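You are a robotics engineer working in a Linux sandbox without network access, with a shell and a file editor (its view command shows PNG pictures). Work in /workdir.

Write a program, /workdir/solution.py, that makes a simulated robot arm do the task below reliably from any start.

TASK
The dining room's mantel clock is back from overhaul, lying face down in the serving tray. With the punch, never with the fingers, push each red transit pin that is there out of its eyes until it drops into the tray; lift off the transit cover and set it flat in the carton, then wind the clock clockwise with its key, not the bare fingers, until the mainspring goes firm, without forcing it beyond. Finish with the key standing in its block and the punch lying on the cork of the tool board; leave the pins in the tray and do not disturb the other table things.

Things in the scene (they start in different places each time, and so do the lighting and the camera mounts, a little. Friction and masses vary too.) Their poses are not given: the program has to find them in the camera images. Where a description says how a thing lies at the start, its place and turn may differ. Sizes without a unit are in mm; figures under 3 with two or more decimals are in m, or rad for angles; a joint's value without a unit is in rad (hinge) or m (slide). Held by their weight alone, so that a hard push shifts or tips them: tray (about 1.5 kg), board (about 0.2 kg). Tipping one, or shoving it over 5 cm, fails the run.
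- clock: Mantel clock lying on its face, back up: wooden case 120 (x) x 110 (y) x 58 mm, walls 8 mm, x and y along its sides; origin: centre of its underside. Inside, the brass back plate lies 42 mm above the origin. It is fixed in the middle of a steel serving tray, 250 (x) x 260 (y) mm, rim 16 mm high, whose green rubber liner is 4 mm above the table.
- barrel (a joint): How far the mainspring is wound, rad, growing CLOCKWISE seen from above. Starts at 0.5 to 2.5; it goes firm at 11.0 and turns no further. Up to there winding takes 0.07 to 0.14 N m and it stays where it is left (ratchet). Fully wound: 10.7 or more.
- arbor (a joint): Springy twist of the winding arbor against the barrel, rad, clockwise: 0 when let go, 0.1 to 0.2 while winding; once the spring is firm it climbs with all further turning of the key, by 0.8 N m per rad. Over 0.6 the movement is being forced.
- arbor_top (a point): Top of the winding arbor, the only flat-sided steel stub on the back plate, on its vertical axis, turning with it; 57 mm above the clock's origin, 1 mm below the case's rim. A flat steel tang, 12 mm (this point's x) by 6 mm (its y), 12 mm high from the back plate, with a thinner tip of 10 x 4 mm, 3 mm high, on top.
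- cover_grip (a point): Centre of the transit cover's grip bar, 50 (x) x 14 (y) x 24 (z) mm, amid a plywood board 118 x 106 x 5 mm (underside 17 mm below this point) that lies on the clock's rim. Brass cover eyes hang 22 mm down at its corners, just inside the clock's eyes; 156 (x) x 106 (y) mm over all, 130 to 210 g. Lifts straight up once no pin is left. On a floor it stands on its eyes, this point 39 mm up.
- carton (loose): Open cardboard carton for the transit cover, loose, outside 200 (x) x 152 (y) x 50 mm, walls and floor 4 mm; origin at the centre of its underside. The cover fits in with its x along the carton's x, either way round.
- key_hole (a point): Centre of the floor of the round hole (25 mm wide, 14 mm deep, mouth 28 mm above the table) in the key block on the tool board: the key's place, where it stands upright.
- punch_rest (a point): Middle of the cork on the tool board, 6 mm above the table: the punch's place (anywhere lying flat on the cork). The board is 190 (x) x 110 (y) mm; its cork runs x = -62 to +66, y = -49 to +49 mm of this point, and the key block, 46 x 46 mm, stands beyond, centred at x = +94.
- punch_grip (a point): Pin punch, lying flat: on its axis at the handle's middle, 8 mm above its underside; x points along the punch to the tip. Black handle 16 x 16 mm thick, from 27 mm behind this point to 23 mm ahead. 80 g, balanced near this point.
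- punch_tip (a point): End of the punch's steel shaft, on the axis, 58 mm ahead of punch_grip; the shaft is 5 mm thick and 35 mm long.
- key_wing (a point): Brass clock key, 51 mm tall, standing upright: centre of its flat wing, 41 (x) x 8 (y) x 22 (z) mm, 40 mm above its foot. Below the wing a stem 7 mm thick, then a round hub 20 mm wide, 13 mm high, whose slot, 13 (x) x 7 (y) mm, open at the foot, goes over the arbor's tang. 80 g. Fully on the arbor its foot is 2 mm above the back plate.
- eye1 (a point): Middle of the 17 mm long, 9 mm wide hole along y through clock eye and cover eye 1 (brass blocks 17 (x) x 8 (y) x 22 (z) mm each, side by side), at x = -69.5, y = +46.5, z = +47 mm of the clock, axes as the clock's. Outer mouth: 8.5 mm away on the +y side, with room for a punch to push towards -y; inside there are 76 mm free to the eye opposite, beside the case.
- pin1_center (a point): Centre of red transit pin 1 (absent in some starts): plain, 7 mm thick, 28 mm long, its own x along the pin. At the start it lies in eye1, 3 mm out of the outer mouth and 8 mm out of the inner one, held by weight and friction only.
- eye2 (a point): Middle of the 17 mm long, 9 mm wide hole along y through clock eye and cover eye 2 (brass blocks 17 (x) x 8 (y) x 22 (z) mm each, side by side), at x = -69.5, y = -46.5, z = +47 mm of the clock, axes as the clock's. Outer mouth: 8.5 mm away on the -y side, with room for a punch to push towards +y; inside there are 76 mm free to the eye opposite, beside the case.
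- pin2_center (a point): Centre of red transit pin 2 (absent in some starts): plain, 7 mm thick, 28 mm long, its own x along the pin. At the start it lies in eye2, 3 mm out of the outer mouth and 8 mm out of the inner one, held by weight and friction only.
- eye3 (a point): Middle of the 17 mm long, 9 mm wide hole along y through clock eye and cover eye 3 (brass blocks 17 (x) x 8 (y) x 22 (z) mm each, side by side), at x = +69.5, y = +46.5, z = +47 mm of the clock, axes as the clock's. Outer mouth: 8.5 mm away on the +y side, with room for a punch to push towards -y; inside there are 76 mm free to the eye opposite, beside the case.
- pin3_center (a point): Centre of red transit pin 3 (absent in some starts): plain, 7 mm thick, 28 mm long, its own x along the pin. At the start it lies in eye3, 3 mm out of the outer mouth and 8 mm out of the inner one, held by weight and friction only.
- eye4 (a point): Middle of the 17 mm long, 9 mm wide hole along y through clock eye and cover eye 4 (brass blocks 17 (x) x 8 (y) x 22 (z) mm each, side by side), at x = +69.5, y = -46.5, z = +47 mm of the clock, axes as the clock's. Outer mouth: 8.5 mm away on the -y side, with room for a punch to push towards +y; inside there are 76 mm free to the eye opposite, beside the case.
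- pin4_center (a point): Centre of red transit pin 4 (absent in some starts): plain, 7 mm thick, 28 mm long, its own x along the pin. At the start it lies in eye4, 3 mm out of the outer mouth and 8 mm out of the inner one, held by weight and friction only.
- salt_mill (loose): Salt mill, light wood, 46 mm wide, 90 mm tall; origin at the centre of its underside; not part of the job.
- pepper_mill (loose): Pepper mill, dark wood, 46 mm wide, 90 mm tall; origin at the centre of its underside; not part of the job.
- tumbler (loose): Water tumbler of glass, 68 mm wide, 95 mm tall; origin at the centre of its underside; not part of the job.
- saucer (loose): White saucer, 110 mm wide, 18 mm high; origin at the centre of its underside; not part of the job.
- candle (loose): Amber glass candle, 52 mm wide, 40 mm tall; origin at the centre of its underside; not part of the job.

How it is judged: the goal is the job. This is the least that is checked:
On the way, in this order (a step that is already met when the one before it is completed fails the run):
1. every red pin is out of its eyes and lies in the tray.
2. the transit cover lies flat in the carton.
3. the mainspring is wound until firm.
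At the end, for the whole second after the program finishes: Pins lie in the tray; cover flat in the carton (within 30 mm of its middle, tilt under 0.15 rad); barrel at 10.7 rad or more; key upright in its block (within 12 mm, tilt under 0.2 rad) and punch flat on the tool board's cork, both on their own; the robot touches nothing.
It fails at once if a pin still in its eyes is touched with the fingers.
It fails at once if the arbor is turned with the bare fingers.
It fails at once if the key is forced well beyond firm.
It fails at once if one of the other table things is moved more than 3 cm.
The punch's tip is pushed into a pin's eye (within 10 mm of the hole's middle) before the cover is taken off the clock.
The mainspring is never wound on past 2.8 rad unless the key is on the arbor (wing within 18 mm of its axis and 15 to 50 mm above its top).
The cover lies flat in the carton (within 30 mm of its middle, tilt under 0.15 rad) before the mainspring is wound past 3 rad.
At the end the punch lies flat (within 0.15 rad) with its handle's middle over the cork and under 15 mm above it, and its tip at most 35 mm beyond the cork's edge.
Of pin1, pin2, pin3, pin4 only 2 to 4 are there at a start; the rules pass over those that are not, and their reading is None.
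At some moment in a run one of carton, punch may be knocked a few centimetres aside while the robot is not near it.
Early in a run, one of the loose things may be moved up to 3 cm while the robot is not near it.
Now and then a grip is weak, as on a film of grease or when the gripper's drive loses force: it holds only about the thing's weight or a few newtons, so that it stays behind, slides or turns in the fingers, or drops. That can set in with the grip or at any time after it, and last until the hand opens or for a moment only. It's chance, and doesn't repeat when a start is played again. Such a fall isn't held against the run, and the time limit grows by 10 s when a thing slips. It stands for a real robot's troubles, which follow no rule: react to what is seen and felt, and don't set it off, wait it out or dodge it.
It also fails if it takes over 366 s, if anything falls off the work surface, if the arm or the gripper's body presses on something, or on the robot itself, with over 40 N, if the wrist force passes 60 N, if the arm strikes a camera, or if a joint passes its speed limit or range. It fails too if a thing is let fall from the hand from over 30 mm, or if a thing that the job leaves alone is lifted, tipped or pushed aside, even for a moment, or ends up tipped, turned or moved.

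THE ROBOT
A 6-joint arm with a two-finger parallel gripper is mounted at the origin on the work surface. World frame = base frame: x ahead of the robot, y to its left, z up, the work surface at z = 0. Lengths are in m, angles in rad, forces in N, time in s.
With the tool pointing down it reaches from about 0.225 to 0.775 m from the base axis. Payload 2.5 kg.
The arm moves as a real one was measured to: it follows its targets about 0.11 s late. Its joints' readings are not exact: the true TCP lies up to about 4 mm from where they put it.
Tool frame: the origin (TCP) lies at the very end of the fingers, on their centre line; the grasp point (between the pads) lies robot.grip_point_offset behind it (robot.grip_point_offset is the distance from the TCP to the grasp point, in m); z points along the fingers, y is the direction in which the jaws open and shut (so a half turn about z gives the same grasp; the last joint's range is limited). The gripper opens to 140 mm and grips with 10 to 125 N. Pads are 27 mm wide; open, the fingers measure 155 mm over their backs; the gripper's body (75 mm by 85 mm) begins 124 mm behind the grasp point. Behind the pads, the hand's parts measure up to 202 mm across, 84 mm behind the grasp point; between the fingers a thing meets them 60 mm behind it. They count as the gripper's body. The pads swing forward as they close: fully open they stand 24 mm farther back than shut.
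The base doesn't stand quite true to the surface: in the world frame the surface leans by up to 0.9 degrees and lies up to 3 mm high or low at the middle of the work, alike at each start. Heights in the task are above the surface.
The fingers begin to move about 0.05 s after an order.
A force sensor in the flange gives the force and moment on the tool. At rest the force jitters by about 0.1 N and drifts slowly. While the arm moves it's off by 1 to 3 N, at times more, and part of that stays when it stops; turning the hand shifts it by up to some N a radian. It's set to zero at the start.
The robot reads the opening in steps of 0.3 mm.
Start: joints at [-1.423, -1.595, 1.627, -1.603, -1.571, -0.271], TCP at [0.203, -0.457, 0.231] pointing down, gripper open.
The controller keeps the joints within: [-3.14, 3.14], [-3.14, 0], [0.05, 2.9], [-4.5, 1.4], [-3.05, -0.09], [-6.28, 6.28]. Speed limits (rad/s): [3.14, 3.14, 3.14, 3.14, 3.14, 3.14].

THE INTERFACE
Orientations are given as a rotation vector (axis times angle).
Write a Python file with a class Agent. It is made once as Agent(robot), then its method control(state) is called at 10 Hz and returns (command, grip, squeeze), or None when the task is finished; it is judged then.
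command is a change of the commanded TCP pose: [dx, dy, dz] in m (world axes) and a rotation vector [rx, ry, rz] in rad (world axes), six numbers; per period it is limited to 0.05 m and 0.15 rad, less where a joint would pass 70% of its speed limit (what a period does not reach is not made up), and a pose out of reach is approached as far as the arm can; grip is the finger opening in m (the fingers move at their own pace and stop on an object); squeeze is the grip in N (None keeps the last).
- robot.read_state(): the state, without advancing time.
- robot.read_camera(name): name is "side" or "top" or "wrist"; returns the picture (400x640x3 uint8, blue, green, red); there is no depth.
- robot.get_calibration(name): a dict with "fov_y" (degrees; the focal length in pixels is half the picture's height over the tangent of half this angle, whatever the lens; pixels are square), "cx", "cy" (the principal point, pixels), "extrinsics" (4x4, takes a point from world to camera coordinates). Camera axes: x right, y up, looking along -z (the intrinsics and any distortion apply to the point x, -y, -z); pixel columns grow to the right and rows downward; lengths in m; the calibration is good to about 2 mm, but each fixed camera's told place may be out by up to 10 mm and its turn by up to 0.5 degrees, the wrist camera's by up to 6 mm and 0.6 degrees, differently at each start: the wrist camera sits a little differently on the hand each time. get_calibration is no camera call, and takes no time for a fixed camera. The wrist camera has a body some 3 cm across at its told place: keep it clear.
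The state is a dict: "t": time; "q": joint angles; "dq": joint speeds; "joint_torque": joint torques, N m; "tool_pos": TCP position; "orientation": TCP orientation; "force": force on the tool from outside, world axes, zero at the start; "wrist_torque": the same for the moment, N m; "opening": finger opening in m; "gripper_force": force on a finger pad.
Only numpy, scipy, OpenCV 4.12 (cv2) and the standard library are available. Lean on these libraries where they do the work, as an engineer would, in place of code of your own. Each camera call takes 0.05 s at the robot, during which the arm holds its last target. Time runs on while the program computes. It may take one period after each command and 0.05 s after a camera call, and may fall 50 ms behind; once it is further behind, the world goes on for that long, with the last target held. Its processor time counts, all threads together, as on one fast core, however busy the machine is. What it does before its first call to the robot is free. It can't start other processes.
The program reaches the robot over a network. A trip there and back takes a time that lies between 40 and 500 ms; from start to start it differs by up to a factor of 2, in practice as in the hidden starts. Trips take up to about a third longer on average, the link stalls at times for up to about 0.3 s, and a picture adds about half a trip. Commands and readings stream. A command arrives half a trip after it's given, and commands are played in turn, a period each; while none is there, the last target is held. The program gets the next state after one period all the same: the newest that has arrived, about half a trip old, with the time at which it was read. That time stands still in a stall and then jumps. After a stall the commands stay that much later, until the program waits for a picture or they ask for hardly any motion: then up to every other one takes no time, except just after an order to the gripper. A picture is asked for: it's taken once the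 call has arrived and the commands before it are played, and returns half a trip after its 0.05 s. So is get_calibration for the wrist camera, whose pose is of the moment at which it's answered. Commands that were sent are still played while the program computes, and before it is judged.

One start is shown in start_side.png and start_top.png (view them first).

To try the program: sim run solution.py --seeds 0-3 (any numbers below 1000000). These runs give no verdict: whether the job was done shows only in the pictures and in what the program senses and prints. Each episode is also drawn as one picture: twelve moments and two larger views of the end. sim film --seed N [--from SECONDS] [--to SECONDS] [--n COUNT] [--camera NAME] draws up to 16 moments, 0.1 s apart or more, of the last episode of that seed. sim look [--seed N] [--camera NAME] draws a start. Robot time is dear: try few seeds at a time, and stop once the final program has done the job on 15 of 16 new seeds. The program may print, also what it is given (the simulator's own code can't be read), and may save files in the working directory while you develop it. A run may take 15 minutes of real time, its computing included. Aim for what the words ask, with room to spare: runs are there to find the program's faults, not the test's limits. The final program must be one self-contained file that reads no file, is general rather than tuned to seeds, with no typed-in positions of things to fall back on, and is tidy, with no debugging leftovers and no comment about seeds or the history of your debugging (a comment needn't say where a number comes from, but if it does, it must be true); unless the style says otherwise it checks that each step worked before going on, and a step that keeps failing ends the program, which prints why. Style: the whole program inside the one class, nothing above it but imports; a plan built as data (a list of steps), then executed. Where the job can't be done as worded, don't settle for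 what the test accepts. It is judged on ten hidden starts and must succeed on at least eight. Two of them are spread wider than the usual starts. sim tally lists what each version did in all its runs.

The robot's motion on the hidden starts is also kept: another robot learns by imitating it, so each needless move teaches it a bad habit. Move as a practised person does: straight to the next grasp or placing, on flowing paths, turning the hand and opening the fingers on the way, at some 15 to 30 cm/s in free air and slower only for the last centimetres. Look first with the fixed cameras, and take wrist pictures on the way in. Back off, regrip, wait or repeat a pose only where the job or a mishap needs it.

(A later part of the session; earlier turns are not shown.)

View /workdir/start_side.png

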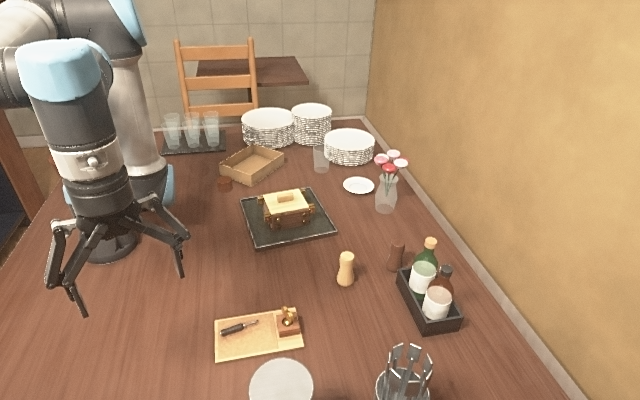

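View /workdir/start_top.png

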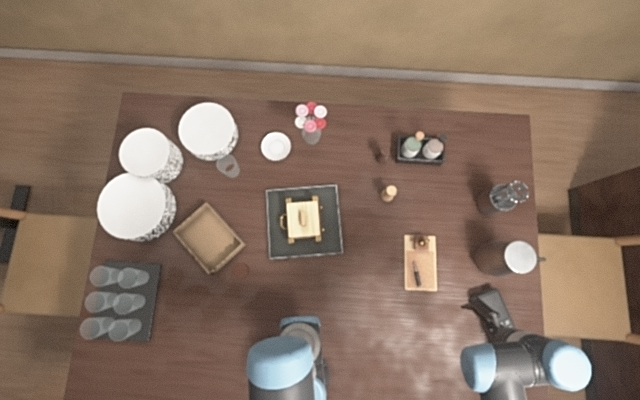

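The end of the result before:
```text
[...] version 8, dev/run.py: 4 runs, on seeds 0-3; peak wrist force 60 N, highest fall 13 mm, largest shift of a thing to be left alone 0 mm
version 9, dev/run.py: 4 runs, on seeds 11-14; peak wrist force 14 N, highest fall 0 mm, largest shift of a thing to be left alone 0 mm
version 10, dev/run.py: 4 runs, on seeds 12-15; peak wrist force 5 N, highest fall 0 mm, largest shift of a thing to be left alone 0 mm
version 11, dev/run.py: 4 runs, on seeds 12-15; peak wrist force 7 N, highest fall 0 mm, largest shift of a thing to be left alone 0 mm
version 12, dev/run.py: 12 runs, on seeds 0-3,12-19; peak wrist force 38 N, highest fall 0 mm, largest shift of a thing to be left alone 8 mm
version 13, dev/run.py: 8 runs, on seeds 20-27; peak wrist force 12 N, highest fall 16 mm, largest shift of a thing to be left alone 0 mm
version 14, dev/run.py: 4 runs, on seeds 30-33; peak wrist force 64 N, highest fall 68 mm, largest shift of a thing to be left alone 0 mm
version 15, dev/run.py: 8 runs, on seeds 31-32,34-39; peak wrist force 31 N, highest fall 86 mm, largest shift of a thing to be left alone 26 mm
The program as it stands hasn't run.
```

```bash
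cd /workdir && sed -n 1000,1080p solution.py; cat dev/tr.py dev/show.py; grep -n "^seed\|data/r_" dev/all.txt | tail -40
```

```text

    def fit(self, image, model, view_of, mean, spread, reaches, visible=None, bloom=None):
        """Draw a model onto the picture's edges from a Gaussian prior: (mean, covariance, share of points on an edge)."""
        root = np.linalg.cholesky(spread)
        shift = np.zeros(len(mean))
        for reach in reaches:
            pixels, normals = self.outline(model, view_of(mean + root @ shift))
            steps = np.arange(-reach - 1, reach + 1.1, 0.5)
            profile = self.sample(image, pixels[:, None] + steps[:, None] * normals[:, None])
            drop = profile[:, :-2] - profile[:, 2:]
            peak = drop[:, 1:-1].argmax(axis=1) + 1
            before, top, after = (drop[np.arange(len(peak)), peak + i] for i in (-1, 0, 1))
            offset = steps[peak + 1] + 0.5 * np.clip((before - after) / (2 * (before - 2 * top + after) - 1e-9), -1, 1)
            seen = visible(pixels) if visible else np.ones(len(pixels), bool)
            used = seen & (top > 0.004 + 0.05 * profile.mean(axis=1))
            points, edges, across = model[0][used], (pixels + offset[:, None] * normals)[used], normals[used]
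            scale = max(reach / 4, 0.5)

            def misfit(trial):
                values = mean + root @ trial
                error = np.sum((edges - self.project(view_of(values), points)) * across, axis=1)
                return error - values[bloom] if bloom else error

            def residuals(trial):
                error = misfit(trial) / scale
                return np.r_[scale * np.sign(error) * np.sqrt(np.log1p(error ** 2)), trial]

            result = least_squares(residuals, shift, method="lm", ftol=1e-3, xtol=1e-3, x_scale=1.0)
            shift = result.x
        share = np.sum(abs(misfit(shift)) < 1.0) / max(seen.sum(), 20)
        return mean + root @ shift, root @ np.linalg.inv(result.jac.T @ result.jac) @ root.T, share

    def sweep(self, image, name, visible, reach):
        """Shift and turn a thing's estimate, by up to `reach`, to where its outline best meets the picture's edges."""
        image = cv2.GaussianBlur(np.sqrt(image), (0, 0), 1.5)
        slope_u, slope_v = (cv2.Sobel(image, -1, 1 - axis, axis) for axis in (0, 1))
        view = self.world_view() @ self.body(name)
        points, directions = (part[::3] for part in self.models[name])
        steps = np.arange(-reach, reach + 1e-6, 0.003)
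        shifts = np.stack(np.meshgrid(steps, steps, [0.0]), axis=-1).reshape(-1, 1, 3)
        found = []
        for turn in np.arange(-5 * reach, 5 * reach + 1e-6, 0.04):
            spin = self.frame(turn=(0, 0, turn))
            normals = self.outline((points, directions), view @ spin)[1]
            pixels = self.project(view, self.apply(spin, points) + shifts)
            drop = -(self.sample(slope_u, pixels) * normals[:, 0] + self.sample(slope_v, pixels) * normals[:, 1])
            score = np.sum(np.clip(drop, 0, 0.25) * visible(pixels.reshape(-1, 2)).reshape(drop.shape), axis=1)
            found.append((score.max(), *shifts[score.argmax(), 0], turn))
        _, *shift, turn = max(found)
        self.belief[self.SLOTS[name]] = *self.at(name, *shift), self.yaw_of(name) + turn

    def loosen(self, name, place, height, turn):
        slot = self.SLOTS[name]
        self.spread[slot, slot] += np.diag(np.square([place, place, height, turn]))

    def locate(self, name, reach=0.0, visible=None):
        """Update the belief from a thing's outline in the wrist picture; False if it is not clearly seen."""
        image, visible, before = self.shade(), visible or self.in_sight, self.belief.copy()
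        if reach:
            self.sweep(image, name, visible, reach)
            self.loosen(name, 0.005, 0.001, 0.04)
        self.loosen(name, 0.0003, 0.0002, 0.001)
        from_world = np.linalg.inv(self.hand)
        belief, spread, share = self.fit(
            image, self.models[name], lambda trial: self.hand_view(trial) @ from_world @ self.body(name, trial),
            self.belief, self.spread, (6, 3, 2) if reach else (3, 2), visible, self.BLOOMS[name])
        self.debug(name, share, belief[self.SLOTS[name]] * 1e3)
        if share > 0.62 and np.diag(spread)[self.SLOTS[name]][:2].max() < 0.003 ** 2:
            self.belief, self.spread = belief, spread
            return True
        self.belief = before
        return not reach and self.locate(name, 0.03, visible)

    def require(self, name, reach=0.0, visible=None):
        if not self.locate(name, reach, visible):
            raise RuntimeError(f"the {name} is not where it was seen")
import pickle,sys,numpy as np
np.set_printoptions(precision=2,suppress=True,linewidth=200)
from off import load
log,tr=load(sys.argv[1])
a,b=float(sys.argv[2]),float(sys.argv[3]); k=int(sys.argv[4]) if len(sys.argv)>4 else 1
for s,c,g,tag in tr[::k]:
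    if a<=s['t']<=b: print('%.2f'%s['t'],tag,(s['tool_pos']*1e3).round(1),'cmd',(c[:3]*1e3).round(1),'%.2f q6 %.2f'%(c[3],s['q'][5]),'F',s['force'].round(1),'Tz %.3f'%s['wrist_torque'][2],'g %.0f op %.1f gf %.1f'%(g*1e3,s['opening']*1e3,s['gripper_force']))
import pickle,sys,cv2,numpy as np
from off import load
log,tr=load(sys.argv[1])
idx=[int(i) for i in sys.argv[2].split(',')]
ims=[log[i]['img'] for i in idx]
c=3 if len(ims)>4 else 2
while len(ims)%c: ims.append(0*ims[0])
cv2.imwrite('/workdir/m.png',np.vstack([np.hstack(ims[i:i+c]) for i in range(0,len(ims),c)]))
935:seed 24 drawn, picture: /workdir/pics/film_71_24.png
936:seed 25 drawn, picture: /workdir/pics/film_71_25.png
937:seed 26 drawn, picture: /workdir/pics/film_71_26.png
938:seed 27 drawn, picture: /workdir/pics/film_71_27.png
940:seed 30: ran (57.68 s, 0.46 s of it while the program computed)
943:    /workdir/data/r_8050051769.pkl
982:seed 31: ran (34.78 s, 0.98 s of it while the program computed)
985:    /workdir/data/r_8050051491.pkl
1009:seed 32: ran (65.13 s, 1.49 s of it while the program computed)
1012:    /workdir/data/r_8050342011.pkl
1060:seed 33: stopped at 15.74 s: the force at the wrist passed 60 N (15.74 s, 0.64 s of it while the program computed)
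1063:    /workdir/data/r_8050375276.pkl
1080:seed 30 drawn, picture: /workdir/pics/film_75_30.png
1081:seed 31 drawn, picture: /workdir/pics/film_75_31.png
1082:seed 32 drawn, picture: /workdir/pics/film_75_32.png
1083:seed 33 drawn, picture: /workdir/pics/film_75_33.png
1085:seed 34: ran (111.65 s, 0.73 s of it while the program computed)
1088:    /workdir/data/r_8471778677.pkl
1150:seed 35: ran (83.08 s, 0.47 s of it while the program computed)
1153:    /workdir/data/r_8471171183.pkl
1206:seed 36: ran (101.25 s, 0.66 s of it while the program computed)
1209:    /workdir/data/r_8471167876.pkl
1265:seed 37: ran (105.08 s, 0.64 s of it while the program computed)
1268:    /workdir/data/r_8471437636.pkl
1335:seed 34 drawn, picture: /workdir/pics/film_79_34.png
1336:seed 35 drawn, picture: /workdir/pics/film_79_35.png
1337:seed 36 drawn, picture: /workdir/pics/film_79_36.png
1338:seed 37 drawn, picture: /workdir/pics/film_79_37.png
1340:seed 31: ran (47.13 s, 0.38 s of it while the program computed)
1343:    /workdir/data/r_8762730625.pkl
1377:seed 32: ran (54.61 s, 0.59 s of it while the program computed)
1380:    /workdir/data/r_8762786656.pkl
1418:seed 38: ran (78.87 s, 1.2 s of it while the program computed)
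1421:    /workdir/data/r_8763456798.pkl
1480:seed 39: ran (42.3 s, 0.33 s of it while the program computed)
1483:    /workdir/data/r_8763243417.pkl
1515:seed 31 drawn, picture: /workdir/pics/film_83_31.png
1516:seed 32 drawn, picture: /workdir/pics/film_83_32.png
1517:seed 38 drawn, picture: /workdir/pics/film_83_38.png
1518:seed 39 drawn, picture: /workdir/pics/film_83_39.png
```

```bash
cd /workdir && sed -n 1085,1335p dev/all.txt | cut -c1-170 | grep -v " red "; sed -n 1418,1480p dev/all.txt | cut -c1-170| grep -v " red "
```

View /workdir/pics/film_83_38.png

```text
seed 34: ran (111.65 s, 0.73 s of it while the program computed)
  peaks (forces smoothed over 0.04 s; joint_speed as a share of its limit): {'wrist_N': 17.5, 'joint_speed': 0.48}
  printed:
    /workdir/data/r_8471778677.pkl
      0.0 ends 36.95 3.232
      0.5 pads 0.857
      2.9 board 1.0 [555.11, -299.31, -4.15, -278.97]
      2.9 punch 0.913 [0.523, -0.263, 0.002] 5.72
      4.5 board 1.0 [555.31, -299.62, -4.15, -278.69]
      7.5 clock 0.993 [622.72, 118.77, 3.06, 115.87]
      8.8 clock 1.0 [622.57, 119.01, 2.52, 114.69]
      12.5 clock 0.131 [622.78, 119.18, 2.27, 115.16]
      12.5 clock 1.0 [624.0, 134.24, 2.77, 9.68]
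      18.7 clock 0.131 [623.73, 134.25, 3.02, 11.35]
      18.7 clock 0.926 [622.7, 148.83, 3.95, 113.09]
      22.6 clock 0.19 [622.84, 147.94, 3.45, 117.86]
      22.6 clock 0.875 [621.94, 140.6, 2.74, 53.24]
    24.0 s, push pins: the punch missed the hole
      31.8 board 1.0 [554.77, -299.85, -3.91, -281.44]
      31.8 punch 0.888 [0.529, -0.284, 0.002] 4.773
      33.4 board 0.987 [554.8, -300.18, -3.8, -280.89]
      36.5 clock 0.669 [622.79, 136.63, 2.64, 68.76]
      37.9 clock 0.631 [622.93, 135.28, 2.88, 73.15]
      41.7 clock 0.837 [623.09, 135.21, 2.98, 77.59]
      47.4 clock 0.893 [622.22, 136.06, 2.75, 77.21]
      51.1 clock 0.871 [621.65, 136.22, 3.06, 79.43]
      55.4 clock 0.885 [621.56, 135.85, 2.88, 81.77]
      61.6 carton top 0.872 0.359 0.34 -1.292
    62.8 s, stow cover: the cover slipped out of the fingers
      64.0 cover 0.89 0.985 [0.622, 0.135, 0.067, 0.083, -0.002, 0.001]
      66.6 carton top 0.871 0.359 0.34 -1.292
    67.3 s, stow cover: the grip on the cover is weak
      70.9 carton top 0.871 0.359 0.34 -1.292
      74.0 carton 1.0 [361.62, 350.51, -1.38, -1307.59]
      78.2 wheel 0.924 -0.011 0.013
      78.2 arbor [-11.49, 12.74, 57.0] 18.24 0.085
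      78.2 tang [80.0, 78.83]
      78.2 wound 1.848
      80.8 board 1.0 [554.04, -300.43, -3.34, -287.36]
      80.8 key 1.471 0.002 135.0
      86.3 arbor [-11.7, 12.97, 57.12] 18.18 0.08
      86.3 wing 20.4
       OFFSET [0.98526852 1.74047291 0.        ]
      87.9 resisted [-0.29, 0.37, 5.88]
      87.9 wiggled 0.0 [0.287, -0.375, 0.0] -0.0
      94.2 stop wrist -1.851 0.004
    98.2 s, wind: the wrist is at the end of its turn
      102.5 stop firm 0.546 0.082
      106.6 board 1.0 [554.05, -300.33, -3.28, -287.4]
      110.2 board 1.0 [554.07, -300.0, -3.38, -287.9]
      110.2 key 1.74 0.024 105.0
      110.2 punch 0.9 [0.54, -0.291, 0.003] 3.211
    The clock is wound and the tools are back in their places.
seed 35: ran (83.08 s, 0.47 s of it while the program computed)
  peaks (forces smoothed over 0.04 s; joint_speed as a share of its limit): {'wrist_N': 25.27, 'joint_speed': 0.44}
  printed:
    /workdir/data/r_8471171183.pkl
      0.0 ends 26.11 9.64
      0.6 pads 1.0
      2.7 board 1.0 [436.8, -232.7, -2.93, -248.1]
      2.7 punch 0.911 [0.394, -0.235, 0.003] 0.279
      4.4 board 0.989 [436.92, -233.4, -2.47, -247.39]
    4.6 s, push pins: the grip on the punch is weak
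      7.5 board 1.0 [436.44, -233.42, -2.56, -247.89]
      7.5 punch 0.896 [0.392, -0.237, 0.003] 0.279
      9.1 board 0.989 [436.96, -233.36, -2.37, -247.65]
      11.7 clock 0.986 [571.21, 95.78, 3.86, 320.77]
      13.1 clock 1.0 [570.99, 95.62, 3.57, 318.83]
    14.4 s, push pins: the punch missed the hole
      20.9 board 1.0 [437.25, -233.65, -2.22, -249.16]
      20.9 punch 0.885 [0.416, -0.238, 0.004] 1.902
      22.6 board 1.0 [437.3, -233.67, -2.03, -248.8]
      25.1 clock 0.993 [570.78, 108.49, 3.84, 237.44]
      26.4 clock 0.988 [570.39, 108.16, 3.47, 236.8]
      32.1 clock 0.895 [570.86, 107.98, 3.35, 235.46]
      36.4 clock 0.959 [570.73, 108.12, 3.58, 233.78]
      42.2 carton top 0.793 0.417 0.327 0.628
      45.2 carton 0.938 [420.61, 318.75, -0.49, 614.82]
      49.3 wheel 0.927 -0.012 0.012
      49.3 arbor [-11.78, 12.13, 57.0] 18.24 0.075
      49.3 tang [130.0, 127.48]
      49.3 wound 1.15
      51.6 board 1.0 [437.32, -234.09, -2.08, -251.73]
      51.6 key 1.526 0.027 177.0
      56.9 arbor [-12.52, 12.37, 57.01] 18.24 0.057
      56.9 wing 20.2
       OFFSET [-0.63759382 -1.8956461   0.        ]
      58.5 resisted [-0.275, -0.116, 4.74]
      58.6 wiggled 2.0 [0.349, 0.488, 0.0] 0.0
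      65.7 stop wrist -1.697 0.014
    69.8 s, wind: the wrist is at the end of its turn
      74.2 stop firm 0.611 0.089
      78.1 board 1.0 [436.73, -233.55, -1.52, -252.15]
      81.6 board 1.0 [436.41, -233.21, -1.72, -252.07]
      81.6 key 1.881 0.042 108.0
      81.6 punch 0.919 [0.424, -0.224, 0.004] 3.377
    The clock is wound and the tools are back in their places.
seed 36: ran (101.25 s, 0.66 s of it while the program computed)
  peaks (forces smoothed over 0.04 s; joint_speed as a share of its limit): {'wrist_N': 17.19, 'joint_speed': 0.51}
  printed:
    /workdir/data/r_8471167876.pkl
      0.0 ends 41.55 6.19
      0.7 pads 1.0
      2.5 board 1.0 [396.75, -407.69, -5.36, -247.17]
      2.5 punch 0.906 [0.367, -0.392, 0.001] 6.12
      4.2 board 1.0 [395.72, -408.11, -5.45, -247.73]
      7.5 clock 0.98 [616.27, 95.0, 2.53, -64.24]
      8.9 clock 0.94 [616.37, 94.37, 2.2, -69.3]
      14.8 clock 0.143 [615.46, 93.94, 1.86, -65.64]
      14.8 clock 0.946 [613.71, 108.88, 1.49, 26.37]
    16.0 s, push pins: the punch missed the hole
      28.5 board 1.0 [395.32, -408.07, -5.31, -252.13]
      28.5 punch 0.82 [0.372, -0.388, 0.001] 4.555
      30.2 board 0.986 [395.67, -408.42, -5.04, -251.54]
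    30.4 s, push pins: the grip on the punch is weak
      33.4 board 1.0 [395.49, -407.86, -5.24, -251.33]
      33.4 punch 0.823 [0.371, -0.389, 0.001] 4.555
      35.1 board 0.986 [395.73, -408.49, -4.95, -251.54]
      38.9 clock 0.622 [614.29, 104.42, 1.98, 44.82]
      40.4 clock 0.585 [614.57, 103.21, 2.38, 57.78]
      40.4 clock 0.939 [614.79, 102.67, 1.66, 70.43]
      46.4 clock 1.0 [614.12, 103.13, 2.34, 69.14]
      50.8 clock 0.973 [614.1, 103.02, 2.42, 69.81]
      57.9 carton top 0.907 0.375 0.287 -0.419
      61.1 carton 1.0 [378.11, 286.36, -1.94, -435.15]
      65.5 wheel 0.921 -0.011 0.011
      65.5 arbor [-11.54, 11.48, 56.99] 18.24 0.099
      65.5 tang [76.0, 72.2]
      65.5 wound 1.951
      68.4 board 1.0 [395.37, -408.7, -4.62, -251.9]
      68.4 key 1.837 0.002 60.0
      74.1 arbor [-12.0, 12.21, 57.13] 18.23 0.106
      74.1 wing 21.2
       OFFSET [-1.91801139 -0.56677361  0.        ]
      75.4 resisted [-0.114, 0.014, 2.162]
      76.5 wiggled 11.0 [0.299, -0.21, 0.0] 0.014
      82.8 stop wrist -1.841 -0.007
    86.9 s, wind: the wrist is at the end of its turn
      91.6 stop firm 0.588 0.075
      96.2 board 1.0 [395.47, -408.14, -4.5, -252.08]
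      99.8 board 1.0 [395.29, -407.88, -4.56, -252.39]
      99.8 key 1.8 0.008 102.0
      99.8 punch 0.908 [0.382, -0.401, 0.002] 3.211
    The clock is wound and the tools are back in their places.
seed 37: ran (105.08 s, 0.64 s of it while the program computed)
  peaks (forces smoothed over 0.04 s; joint_speed as a share of its limit): {'wrist_N': 17.14, 'joint_speed': 0.5}
  printed:
    /workdir/data/r_8471437636.pkl
      0.0 ends 23.52 4.54
      0.6 pads 1.0
      2.9 board 1.0 [416.89, -425.63, -3.45, -228.62]
      2.9 punch 0.876 [0.407, -0.441, 0.003] 0.646
      4.6 board 0.987 [416.05, -426.21, -3.67, -230.89]
      7.2 clock 0.993 [582.85, -98.37, 2.63, 143.81]
      8.6 clock 1.0 [583.02, -98.64, 2.02, 140.77]
      14.3 clock 0.151 [582.04, -99.08, 1.92, 145.09]
      14.3 clock 0.904 [576.0, -85.72, 1.6, 234.91]
      18.8 clock 0.209 [576.38, -85.67, 1.91, 239.42]
      18.8 clock 0.973 [568.1, -87.36, 2.32, 284.62]
    18.8 s, push pins: a pin is still in its eyes
      23.2 board 1.0 [416.27, -426.05, -3.53, -234.78]
      23.2 punch 0.865 [0.405, -0.417, 0.003] 3.351
      24.9 board 1.0 [416.06, -426.49, -3.66, -234.22]
      27.8 clock 0.932 [568.12, -86.94, 2.37, 286.49]
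      29.2 clock 0.976 [568.11, -87.7, 2.33, 286.73]
    30.1 s, push pins: the punch missed the hole
      41.8 board 1.0 [415.22, -426.37, -4.07, -241.93]
      41.8 punch 0.908 [0.392, -0.409, 0.002] 4.581
      43.5 board 0.986 [415.74, -426.5, -3.94, -239.52]
      46.4 clock 0.946 [568.43, -90.48, 2.3, 267.49]
      47.8 clock 0.976 [568.35, -91.1, 2.21, 266.4]
      53.5 clock 1.0 [568.62, -90.84, 2.0, 266.95]
      57.8 clock 0.932 [568.31, -90.65, 2.1, 268.44]
      63.6 carton top 0.862 0.405 0.239 -0.419
      67.2 carton 0.971 [399.55, 238.48, -1.17, -430.48]
      71.5 wheel 0.93 -0.011 0.011
      71.5 arbor [-11.0, 11.53, 56.99] 18.28 0.08
      71.5 tang [94.0, 94.93]
      71.5 wound 1.753
      73.7 board 1.0 [415.58, -426.5, -3.65, -237.88]
      73.7 key 1.292 0.001 36.0
      79.1 arbor [-11.15, 11.94, 57.0] 18.12 0.102
      79.1 wing 22.4
       OFFSET [ 1.52073638 -1.29898455  0.        ]
      80.6 resisted [-0.193, 0.092, 4.315]
      80.8 wiggled 2.0 [-0.243, -0.191, 0.0] -0.0
      87.6 stop wrist -1.304 -0.017
    91.7 s, wind: the wrist is at the end of its turn
      96.3 stop firm 0.74 0.072
      100.1 board 1.0 [415.68, -426.4, -3.57, -237.78]
      103.6 board 1.0 [415.52, -426.16, -3.66, -237.42]
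      103.6 key 1.279 0.011 105.0
      103.6 punch 0.891 [0.402, -0.418, 0.002] 3.403
    The clock is wound and the tools are back in their places.
seed 34 drawn, picture: /workdir/pics/film_79_34.png
seed 38: ran (78.87 s, 1.2 s of it while the program computed)
  peaks (forces smoothed over 0.04 s; joint_speed as a share of its limit): {'wrist_N': 3.88, 'joint_speed': 0.38}
  printed:
    /workdir/data/r_8763456798.pkl
      0.0 ends 45.18 5.06
      0.5 pads 0.986
      2.5 board 1.0 [521.9, -383.95, -5.28, 167.65]
      2.5 punch 0.909 [0.481, -0.391, 0.001] 5.8
      4.2 board 0.988 [521.93, -384.61, -4.55, 168.73]
       DROP 5.5 [ 0.493 -0.332  0.117]
       DROP 5.6 [ 0.496 -0.316  0.117]
    5.7 s, push pins: the grip on the punch is weak
    6.0 s, take punch: the punch slipped out of the fingers
      7.1 clock 0.327 [518.45, -65.9, 5.02, 149.45]
      7.1 clock 0.929 [515.99, -70.57, 5.46, 92.92]
      7.1 punch 0.764 [0.518, -0.279, -0.004] 0.253
      7.1 punch 0.591 [0.502, -0.276, -0.004] 3.377
      8.7 board 1.0 [522.13, -384.77, -4.9, 169.27]
      8.7 punch 0.801 [0.518, -0.28, -0.004] 0.279
    14.1 s, take punch: the grip on the punch is weak
    14.5 s, take punch: the punch slipped out of the fingers
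      15.8 clock 0.891 [515.72, -70.37, 5.24, 95.54]
      15.8 punch 0.777 [0.518, -0.278, -0.004] 0.253
      17.1 board 1.0 [522.08, -384.73, -4.84, 169.81]
      17.1 punch 0.804 [0.518, -0.279, -0.004] 0.279
      25.4 board 1.0 [521.3, -384.51, -4.91, 169.05]
      25.4 punch 0.879 [0.484, -0.392, 0.001] 0.279
      27.1 board 1.0 [521.82, -384.39, -4.64, 168.53]
      29.4 clock 0.986 [516.11, -68.27, 2.21, 97.04]
      30.8 clock 1.0 [515.94, -68.33, 1.8, 97.08]
      36.4 clock 0.786 [516.31, -68.92, 1.57, 95.2]
      40.0 clock 0.929 [516.41, -69.2, 1.53, 94.05]
      44.3 clock 0.959 [516.24, -68.88, 1.56, 91.88]
      49.7 carton top 0.913 0.487 0.252 0.593
       DROP 51.5 [0.501 0.066 0.145]
       DROP 51.6 [0.498 0.093 0.145]
       DROP 51.7 [0.495 0.119 0.145]
    52.2 s, stow cover: the cover slipped out of the fingers
      53.5 cover 0.836 0.837 [0.54, 0.089, 0.03, 3.132, 0.043, 0.005]
      56.5 carton top 0.783 0.522 -0.375 0.175
    57.3 s, take cover: no firm grip on the cover
      58.8 cover 0.927 0.826 [0.54, 0.089, 0.03, -0.008, 0.003, -0.0]
      61.5 carton top 0.782 0.522 -0.375 0.175
    62.2 s, take cover: no firm grip on the cover
      63.7 cover 0.928 0.826 [0.54, 0.089, 0.029, -0.008, 0.009, -0.007]
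      66.6 carton top 0.782 0.522 -0.375 0.175
    67.3 s, take cover: no firm grip on the cover
      68.9 cover 0.927 0.818 [0.54, 0.089, 0.03, -0.008, 0.01, -0.006]
      71.6 carton top 0.782 0.522 -0.375 0.175
    72.3 s, take cover: no firm grip on the cover
      73.8 cover 0.928 0.818 [0.54, 0.089, 0.03, -0.009, 0.011, -0.004]
      76.7 carton top 0.783 0.522 -0.375 0.175
    77.4 s, take cover: no firm grip on the cover
    Giving up: 'take cover' keeps failing.
seed 39: ran (42.3 s, 0.33 s of it while the program computed)
```

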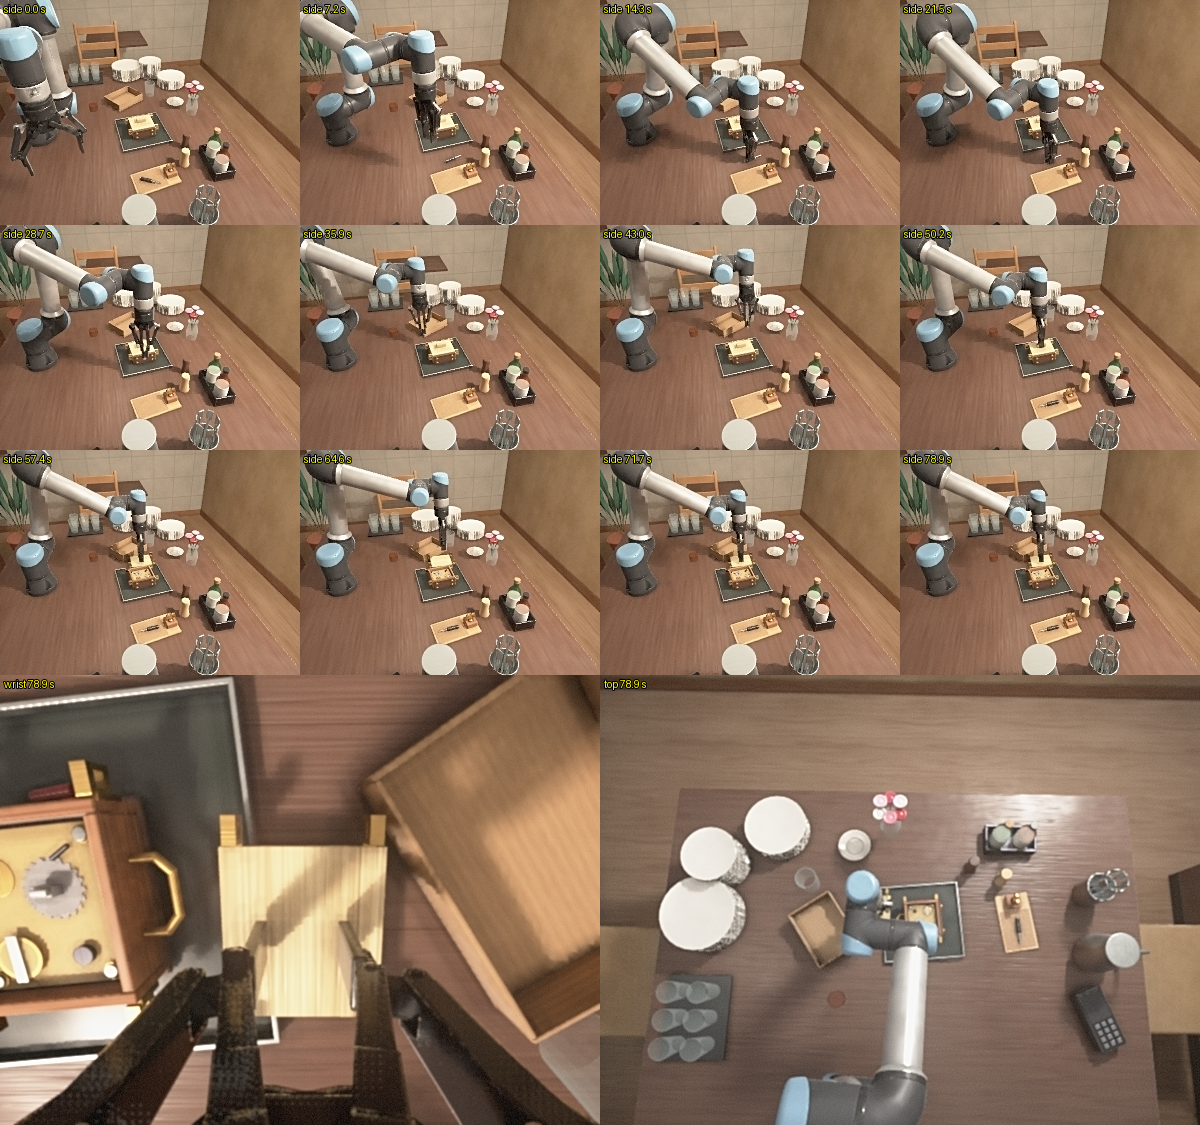

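```bash
cd /workdir/dev && python3 tr.py ../data/r_8471778677.pkl 8.7 11.2; echo; python3 tr.py ../data/r_8471167876.pkl 8.8 11.3; echo; python3 tr.py ../data/r_8471437636.pkl 8.5 11; cat off.py
```

```text
8.93 push pins [568.1 -13.6  39.4] cmd [568.  -11.8  39.4] 1.69 q6 -1.95 F [ 1.   0.5 -0.9] Tz -0.009 g 0 op 14.6 gf 25.9
9.03 push pins [568.2 -13.5  39.4] cmd [567.7  -9.7  39.3] 1.69 q6 -1.95 F [ 1.1  0.7 -0.9] Tz -0.020 g 0 op 14.6 gf 25.9
9.12 push pins [568.1 -13.1  39.4] cmd [567.3  -6.9  39.2] 1.69 q6 -1.95 F [ 0.5  0.5 -1. ] Tz -0.014 g 0 op 14.6 gf 25.9
9.22 push pins [568.  -12.1  39.4] cmd [567.   -4.2  39.1] 1.69 q6 -1.95 F [ 0.9  1.  -0.1] Tz -0.026 g 0 op 14.6 gf 25.9
9.32 push pins [567.7 -10.2  39.3] cmd [566.7  -2.   39. ] 1.69 q6 -1.94 F [ 0.7  0.8 -1. ] Tz -0.009 g 0 op 14.6 gf 25.9
9.43 push pins [567.3  -7.6  39.2] cmd [566.5  -0.3  39. ] 1.69 q6 -1.94 F [ 1.3 -0.2 -1.4] Tz -0.013 g 0 op 14.6 gf 25.9
9.53 push pins [567.   -5.   39.1] cmd [566.3   1.3  39. ] 1.69 q6 -1.93 F [ 1.9 -0.6 -0.3] Tz 0.001 g 0 op 14.6 gf 25.9
9.62 push pins [566.7  -3.   39. ] cmd [566.    3.3  39. ] 1.69 q6 -1.93 F [ 1.3 -3.6 -0.3] Tz 0.015 g 0 op 14.6 gf 25.9
9.72 push pins [566.5  -1.5  39. ] cmd [565.7   6.   39.1] 1.69 q6 -1.93 F [ 1.5 -2.7 -0.2] Tz 0.018 g 0 op 14.6 gf 25.9
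9.82 push pins [566.3   0.3  39. ] cmd [565.4   9.3  39.1] 1.69 q6 -1.92 F [ 1.6 -2.7 -0.9] Tz 0.030 g 0 op 14.6 gf 25.9
9.93 push pins [566.1   2.2  39. ] cmd [564.9  13.   39.1] 1.69 q6 -1.92 F [ 0.6 -2.4 -1. ] Tz 0.008 g 0 op 14.6 gf 25.9
10.02 push pins [565.8   4.5  39. ] cmd [564.5  16.3  39.1] 1.69 q6 -1.92 F [ 1.1 -2.6 -0.4] Tz 0.011 g 0 op 14.6 gf 25.9
10.12 push pins [565.4   7.8  39. ] cmd [564.3  18.7  39.1] 1.69 q6 -1.91 F [ 0.6 -2.5 -0.8] Tz 0.021 g 0 op 14.6 gf 25.9
10.22 push pins [565.  11.  39.] cmd [564.1  20.   39.1] 1.69 q6 -1.90 F [ 0.9 -2.2 -1.6] Tz 0.025 g 0 op 14.6 gf 25.9
10.32 push pins [564.6  14.4  39. ] cmd [564.1  20.5  39.1] 1.69 q6 -1.90 F [ 0.9 -3.4 -0.7] Tz 0.051 g 0 op 14.6 gf 25.9
10.43 push pins [564.3  17.4  39. ] cmd [564.2  19.2  39.1] 1.69 q6 -1.89 F [ 0.6 -1.8 -1.6] Tz 0.040 g 0 op 14.6 gf 25.9
10.52 push pins [564.1  19.   39.1] cmd [564.7  15.5  39.2] 1.69 q6 -1.89 F [ 0.7 -2.6 -1.2] Tz 0.034 g 0 op 14.6 gf 25.9
10.62 push pins [564.   19.8  39.1] cmd [565.4   9.3  39.2] 1.69 q6 -1.89 F [ 0.7 -1.9 -1.4] Tz 0.032 g 0 op 14.6 gf 25.9
10.72 push pins [564.1  19.3  39.1] cmd [566.5   0.6  39.3] 1.69 q6 -1.89 F [ 1.4  0.8 -0.6] Tz -0.006 g 0 op 14.6 gf 25.9
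10.82 push pins [564.5  16.5  39.1] cmd [567.7  -9.3  39.3] 1.69 q6 -1.90 F [ 1.5  1.6 -1. ] Tz -0.027 g 0 op 14.6 gf 25.9
10.93 push pins [565.1  11.2  39.1] cmd [571.3 -17.6  39.4] 1.69 q6 -1.91 F [ 1.1  1.5 -0.7] Tz -0.026 g 0 op 14.6 gf 25.9
11.02 push pins [566.    4.2  39.2] cmd [580.1 -22.6  39.4] 1.69 q6 -1.92 F [ 0.9  1.6 -0.6] Tz -0.028 g 0 op 14.6 gf 25.9
11.12 push pins [567.2  -5.1  39.2] cmd [593.9 -24.2  39.3] 1.69 q6 -1.93 F [ 1.3  0.2 -0.4] Tz -0.007 g 0 op 14.6 gf 25.9

9.04 push pins [677.6 -34.2  48. ] cmd [677.7 -32.5  48. ] 1.51 q6 -1.76 F [-0.8  2.9  0. ] Tz -0.021 g 0 op 14.6 gf 26.1
9.14 push pins [677.6 -34.2  48. ] cmd [677.7 -30.4  47.8] 1.50 q6 -1.76 F [-1.   3.2 -0.2] Tz -0.022 g 0 op 14.6 gf 26.1
9.24 push pins [677.6 -34.   48. ] cmd [677.8 -27.8  47.7] 1.50 q6 -1.76 F [-0.7  2.9 -0.5] Tz -0.031 g 0 op 14.6 gf 26.1
9.34 push pins [677.6 -33.5  47.9] cmd [677.9 -25.3  47.6] 1.50 q6 -1.75 F [-0.9  3.1 -0.2] Tz -0.026 g 0 op 14.6 gf 26.1
9.44 push pins [677.6 -32.2  47.8] cmd [678.  -23.3  47.5] 1.50 q6 -1.75 F [-0.6  3.2 -0.1] Tz -0.013 g 0 op 14.6 gf 26.1
9.54 push pins [677.7 -30.1  47.7] cmd [678.1 -21.7  47.5] 1.50 q6 -1.75 F [-0.6  2.8 -1.2] Tz -0.028 g 0 op 14.6 gf 26.1
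9.64 push pins [677.7 -27.7  47.6] cmd [678.2 -19.9  47.5] 1.50 q6 -1.74 F [ 0.1  3.  -0.8] Tz -0.030 g 0 op 14.6 gf 26.1
9.74 push pins [677.8 -25.3  47.5] cmd [678.3 -17.6  47.5] 1.50 q6 -1.74 F [-0.1  2.4 -0.4] Tz -0.025 g 0 op 14.6 gf 26.1
9.83 push pins [677.9 -23.8  47.5] cmd [678.5 -14.7  47.5] 1.50 q6 -1.74 F [-0.7 -1.7 -0.8] Tz -0.027 g 0 op 14.6 gf 26.1
9.94 push pins [678.1 -22.2  47.5] cmd [678.8 -11.2  47.5] 1.50 q6 -1.73 F [-0.2 -1.3 -1.4] Tz -0.084 g 0 op 14.6 gf 26.1
10.04 push pins [678.3 -20.4  47.5] cmd [679.   -7.5  47.6] 1.50 q6 -1.73 F [-0.4 -1.5 -1.6] Tz -0.089 g 0 op 14.6 gf 26.1
10.14 push pins [678.4 -18.   47.5] cmd [679.2  -4.6  47.6] 1.50 q6 -1.73 F [ 0.3 -1.2 -1.4] Tz -0.089 g 0 op 14.6 gf 26.1
10.24 push pins [678.6 -15.   47.6] cmd [679.4  -2.6  47.6] 1.50 q6 -1.72 F [ 1.1 -0.8 -0.8] Tz -0.087 g 0 op 14.6 gf 26.1
10.34 push pins [678.9 -11.5  47.6] cmd [679.4  -1.7  47.6] 1.50 q6 -1.72 F [ 0.6 -0.7 -1.6] Tz -0.099 g 0 op 14.6 gf 26.1
10.43 push pins [679.1  -8.3  47.6] cmd [679.5  -1.4  47.6] 1.50 q6 -1.71 F [ 0.5 -0.3 -1.5] Tz -0.100 g 0 op 14.6 gf 26.1
10.53 push pins [679.3  -5.4  47.6] cmd [679.4  -2.7  47.6] 1.50 q6 -1.71 F [ 0.9 -0.1 -1. ] Tz -0.093 g 0 op 14.6 gf 26.1
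10.64 push pins [679.5  -3.4  47.6] cmd [679.2  -6.4  47.6] 1.50 q6 -1.70 F [ 0.5 -0.6 -1.3] Tz -0.102 g 0 op 14.6 gf 26.1
10.74 push pins [679.5  -2.4  47.6] cmd [678.8 -12.7  47.7] 1.50 q6 -1.70 F [ 0.9 -0.5 -0.5] Tz -0.090 g 0 op 14.6 gf 26.1
10.84 push pins [679.5  -2.4  47.6] cmd [678.3 -21.4  47.8] 1.50 q6 -1.70 F [ 0.7  0.7 -0.8] Tz -0.072 g 0 op 14.6 gf 26.1
10.94 push pins [679.3  -3.5  47.5] cmd [677.7 -31.2  48.3] 1.50 q6 -1.71 F [-0.6  3.7 -1.4] Tz -0.030 g 0 op 14.6 gf 26.1
11.04 push pins [679.1  -7.3  47.6] cmd [677.2 -39.7  52.5] 1.50 q6 -1.71 F [-0.6  3.4 -0.6] Tz -0.023 g 0 op 14.6 gf 26.1
11.13 push pins [678.7 -13.1  47.6] cmd [676.9 -45.6  63.4] 1.50 q6 -1.72 F [-0.7  3.9 -1.5] Tz -0.027 g 0 op 14.6 gf 26.1
11.23 push pins [678.2 -21.5  47.8] cmd [676.3 -48.1  79. ] 1.51 q6 -1.73 F [-0.8  3.1 -0.6] Tz -0.029 g 0 op 14.6 gf 26.1

8.70 push pins [ 669.5 -212.2   48. ] cmd [ 669.2 -210.5   48. ] 1.71 q6 -2.21 F [ 4.7 -2.1 -0.9] Tz -0.075 g 0 op 14.6 gf 26.1
8.79 push pins [ 669.5 -212.2   48.1] cmd [ 668.9 -208.5   47.9] 1.71 q6 -2.21 F [ 4.6 -2.3 -1. ] Tz -0.080 g 0 op 14.6 gf 26.1
8.90 push pins [ 669.5 -212.    48. ] cmd [ 668.4 -205.9   47.7] 1.71 q6 -2.21 F [ 4.6 -2.7 -0.8] Tz -0.078 g 0 op 14.6 gf 26.1
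9.00 push pins [ 669.3 -211.3   48. ] cmd [ 668.  -203.3   47.6] 1.71 q6 -2.21 F [ 4.9 -2.8 -0.5] Tz -0.072 g 0 op 14.6 gf 26.1
9.10 push pins [ 669.1 -209.9   47.9] cmd [ 667.6 -201.3   47.6] 1.71 q6 -2.21 F [ 5.5 -2.  -0.7] Tz -0.056 g 0 op 14.6 gf 26.1
9.20 push pins [ 668.7 -207.8   47.8] cmd [ 667.4 -199.6   47.6] 1.71 q6 -2.21 F [ 5.1 -2.6 -0.9] Tz -0.075 g 0 op 14.6 gf 26.1
9.30 push pins [ 668.2 -205.2   47.6] cmd [ 667.1 -197.9   47.6] 1.71 q6 -2.20 F [ 5.  -2.6 -1. ] Tz -0.082 g 0 op 14.6 gf 26.1
9.40 push pins [ 667.8 -202.9   47.5] cmd [ 666.8 -195.7   47.6] 1.71 q6 -2.20 F [ 4.9 -2.6 -1.1] Tz -0.086 g 0 op 14.6 gf 26.1
9.50 push pins [ 667.5 -200.9   47.5] cmd [ 666.4 -192.9   47.6] 1.71 q6 -2.20 F [ 4.4 -2.3 -1.2] Tz -0.089 g 0 op 14.6 gf 26.1
9.60 push pins [ 667.3 -199.7   47.6] cmd [ 665.9 -189.5   47.6] 1.71 q6 -2.20 F [ 6.3 -6.4 -1.9] Tz -0.106 g 0 op 14.6 gf 26.1
9.70 push pins [ 667.1 -197.9   47.6] cmd [ 665.4 -185.8   47.7] 1.71 q6 -2.19 F [ 6.6 -5.9 -1.1] Tz -0.138 g 0 op 14.6 gf 26.1
9.80 push pins [ 666.8 -195.6   47.7] cmd [ 665.  -182.8   47.7] 1.71 q6 -2.19 F [ 6.4 -5.7 -0.8] Tz -0.129 g 0 op 14.6 gf 26.1
9.90 push pins [ 666.4 -192.6   47.7] cmd [ 664.7 -180.7   47.7] 1.71 q6 -2.19 F [ 6.4 -6.6 -1.1] Tz -0.133 g 0 op 14.6 gf 26.1
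9.99 push pins [ 666.  -189.4   47.7] cmd [ 664.5 -179.6   47.7] 1.71 q6 -2.18 F [ 7.  -6.1 -1.6] Tz -0.129 g 0 op 14.6 gf 26.1
10.10 push pins [ 665.5 -185.7   47.8] cmd [ 664.5 -179.3   47.7] 1.71 q6 -2.18 F [ 7.1 -5.4 -0.6] Tz -0.152 g 0 op 14.6 gf 26.1
10.20 push pins [ 665.1 -182.9   47.8] cmd [ 664.7 -180.6   47.7] 1.71 q6 -2.17 F [ 7.2 -6.1 -0.8] Tz -0.165 g 0 op 14.6 gf 26.1
10.30 push pins [ 664.8 -181.1   47.8] cmd [ 665.3 -184.3   47.7] 1.71 q6 -2.17 F [ 7.4 -5.8 -0.8] Tz -0.151 g 0 op 14.6 gf 26.1
10.40 push pins [ 664.7 -180.2   47.8] cmd [ 666.2 -190.5   47.8] 1.71 q6 -2.17 F [ 7.5 -5.6 -1.1] Tz -0.149 g 0 op 14.6 gf 26.1
10.50 push pins [ 664.7 -180.3   47.8] cmd [ 667.5 -199.1   47.9] 1.71 q6 -2.17 F [ 6.7 -4.1 -1.2] Tz -0.134 g 0 op 14.6 gf 26.1
10.60 push pins [ 664.8 -181.8   47.7] cmd [ 669.  -208.9   48.2] 1.71 q6 -2.17 F [ 5.1 -2.  -1.1] Tz -0.084 g 0 op 14.6 gf 26.1
10.70 push pins [ 665.5 -186.    47.7] cmd [ 670.2 -217.4   52.1] 1.71 q6 -2.18 F [ 6.  -2.  -1.7] Tz -0.063 g 0 op 14.6 gf 26.1
10.80 push pins [ 666.5 -192.8   47.8] cmd [ 671.1 -223.4   62.8] 1.71 q6 -2.19 F [ 5.3 -2.2 -2.1] Tz -0.091 g 0 op 14.6 gf 26.1
10.89 push pins [ 667.7 -200.8   47.9] cmd [ 671.6 -226.1   78.1] 1.72 q6 -2.20 F [ 4.9 -1.4 -1.6] Tz -0.059 g 0 op 14.6 gf 26.1
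11.00 push pins [ 669.1 -210.7   49.4] cmd [ 671.3 -224.    94.6] 1.76 q6 -2.21 F [ 5.3 -1.9 -2.3] Tz -0.066 g 0 op 14.6 gf 26.1
import pickle,sys,numpy as np,cv2,glob
np.set_printoptions(precision=3,suppress=True,linewidth=200)
def load(f):
    try:
        out=[];h=open(f,'rb')
        while 1: out.append(pickle.load(h))
    except EOFError: pass
    if isinstance(out[0],tuple): return out[0]
    return [o for o in out if isinstance(o,dict)],[t for o in out if isinstance(o,list) for t in o]
def agent(src='/workdir/solution.py'):
    g={};exec(open(src).read(),g);return g['Agent'](None)
def at(A,log,i):
    w=[l for l in log if l['name']=='wrist' and 'cal' in l][0]
    A.told_view=A.lens(w['cal'],w['img'])@w['cal']['extrinsics']@A.frame(w['st']['tool_pos'],w['st']['orientation'])
    l=log[i];A.picture=l['img'];A.state=l['st'];A.hand=A.frame(l['st']['tool_pos'],l['st']['orientation']);A.belief=l['belief'].copy();A.spread=l['spread'].copy();A.target=l['cmd']
```

```bash
cd /workdir/dev && cat > pf.py <<'E'
import glob,os,numpy as np,sys
from off import load
fs=sorted(glob.glob('../data/r_*.pkl'),key=os.path.getmtime)[-int(sys.argv[1]):]
for f in fs:
    try: log,tr=load(f)
    except Exception as e: continue
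    out=[]
    for l in log:
        if l['name']=='wrist' and l.get('tag')=='push pins' and l['cmd'][2]<0.07:
            t0=l['st']['t'];h=np.array([np.cos(l['cmd'][3]),np.sin(l['cmd'][3]),0])
            seq=[(s['t'],(l['st']['force']-s['force'])@h,(c[:3]-l['cmd'][:3])@h) for s,c,g,tag in tr if t0<=s['t']<t0+2.2]
            a=np.array(seq)
            if len(a)<5: continue
            k=a[:,2].argmax(); v=a[:k+1,1]
            if len(v)<4: continue
            out.append('%.1f/%.1f/%.1f'%(v.max(),np.minimum(v[1:],v[:-1]).max(),np.convolve(v,np.ones(3)/3,'valid').max()))
    print(f[-14:],*out)
E
python3 pf.py 48
```

```text
Traceback (most recent call last):
  File "/workdir/dev/pf.py", line 9, in <module>
    if l['name']=='wrist' and l.get('tag')=='push pins' and l['cmd'][2]<0.07:
       ~^^^^^^^^
KeyError: 'name'
```

```bash
cd /workdir/dev && sed -i "s/l\['name'\]=='wrist'/l.get('name')=='wrist'/" pf.py && python3 pf.py 48
```

```text
9981492890.pkl
0548315961.pkl
5391476240.pkl
5394373343.pkl
5395448099.pkl
5396134870.pkl
5567472398.pkl
5697816370.pkl
5698384391.pkl
5739077574.pkl
6116026400.pkl 0.7/0.5/0.6 1.3/0.7/0.9 0.5/0.2/0.2
6116027290.pkl 1.0/0.6/0.6 0.9/0.3/0.5 1.0/0.6/0.8 0.9/0.2/0.4
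6116026247.pkl 1.3/0.7/0.9 1.5/0.9/1.1 0.8/0.3/0.5
6116027380.pkl 0.5/0.3/0.3 0.6/0.0/0.3 0.1/-0.0/0.0
6876908211.pkl
6877204396.pkl 1.0/0.6/0.7 1.3/1.0/1.0 0.6/0.4/0.3 0.8/0.6/0.6
6876936413.pkl 0.9/0.6/0.6 0.9/0.5/0.4 1.4/0.7/0.8 0.3/-0.0/0.1
6876977138.pkl 1.8/1.2/1.2 1.1/0.7/0.8 0.9/0.8/0.8
7611458894.pkl 0.4/0.4/0.4 0.5/0.1/0.2 1.5/1.4/1.4
7611446647.pkl 0.4/0.3/0.3 0.6/0.6/0.5
7611591095.pkl 0.9/0.7/0.8 0.3/0.3/0.2 0.7/0.4/0.4 0.8/0.2/0.3
7611435754.pkl 0.2/0.2/0.2 0.8/0.3/0.3 1.1/0.9/0.6 0.2/0.1/0.1
7759355198.pkl 1.4/0.9/0.8 2.0/1.7/1.8
7745497488.pkl 0.8/0.4/0.5 1.1/0.9/0.8 0.9/0.6/0.7
7744141556.pkl 0.4/0.3/0.1 1.5/1.2/1.1 2.1/1.8/1.8 1.5/1.2/1.2
7757128493.pkl 0.6/0.5/0.5 0.5/0.2/0.4
8050375276.pkl
8050051491.pkl
8050342011.pkl 1.5/1.1/1.3 0.6/0.3/0.4 1.0/0.8/0.6
8050051769.pkl 0.8/0.5/0.6 1.4/0.7/0.8
8471171183.pkl 3.8/3.6/3.6 0.7/0.5/0.5 0.9/0.4/0.5
8471167876.pkl 4.5/4.1/4.3 4.7/4.1/4.3 1.4/0.9/1.0 1.2/0.7/0.8
8471437636.pkl 4.3/3.9/3.9 1.9/1.6/1.6 4.8/4.5/4.6 0.4/0.3/0.1 1.1/0.8/0.8
8471778677.pkl 4.3/3.5/3.7 3.6/2.9/3.1 2.1/1.6/1.7 1.2/0.7/0.9 0.7/0.7/0.6 0.4/0.3/0.1 0.4/0.2/0.2 0.9/0.8/0.7
8763243417.pkl 1.1/0.8/0.8 1.1/0.7/0.8 0.7/0.4/0.5 1.3/1.3/1.2
8762730625.pkl 1.4/1.3/1.3 0.9/0.7/0.7 0.6/0.1/0.2
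8762786656.pkl 0.6/0.5/0.4 1.5/1.0/1.2 0.6/0.4/0.4
8763456798.pkl 1.4/1.1/1.3 1.3/0.9/1.0 1.0/0.7/0.8
```

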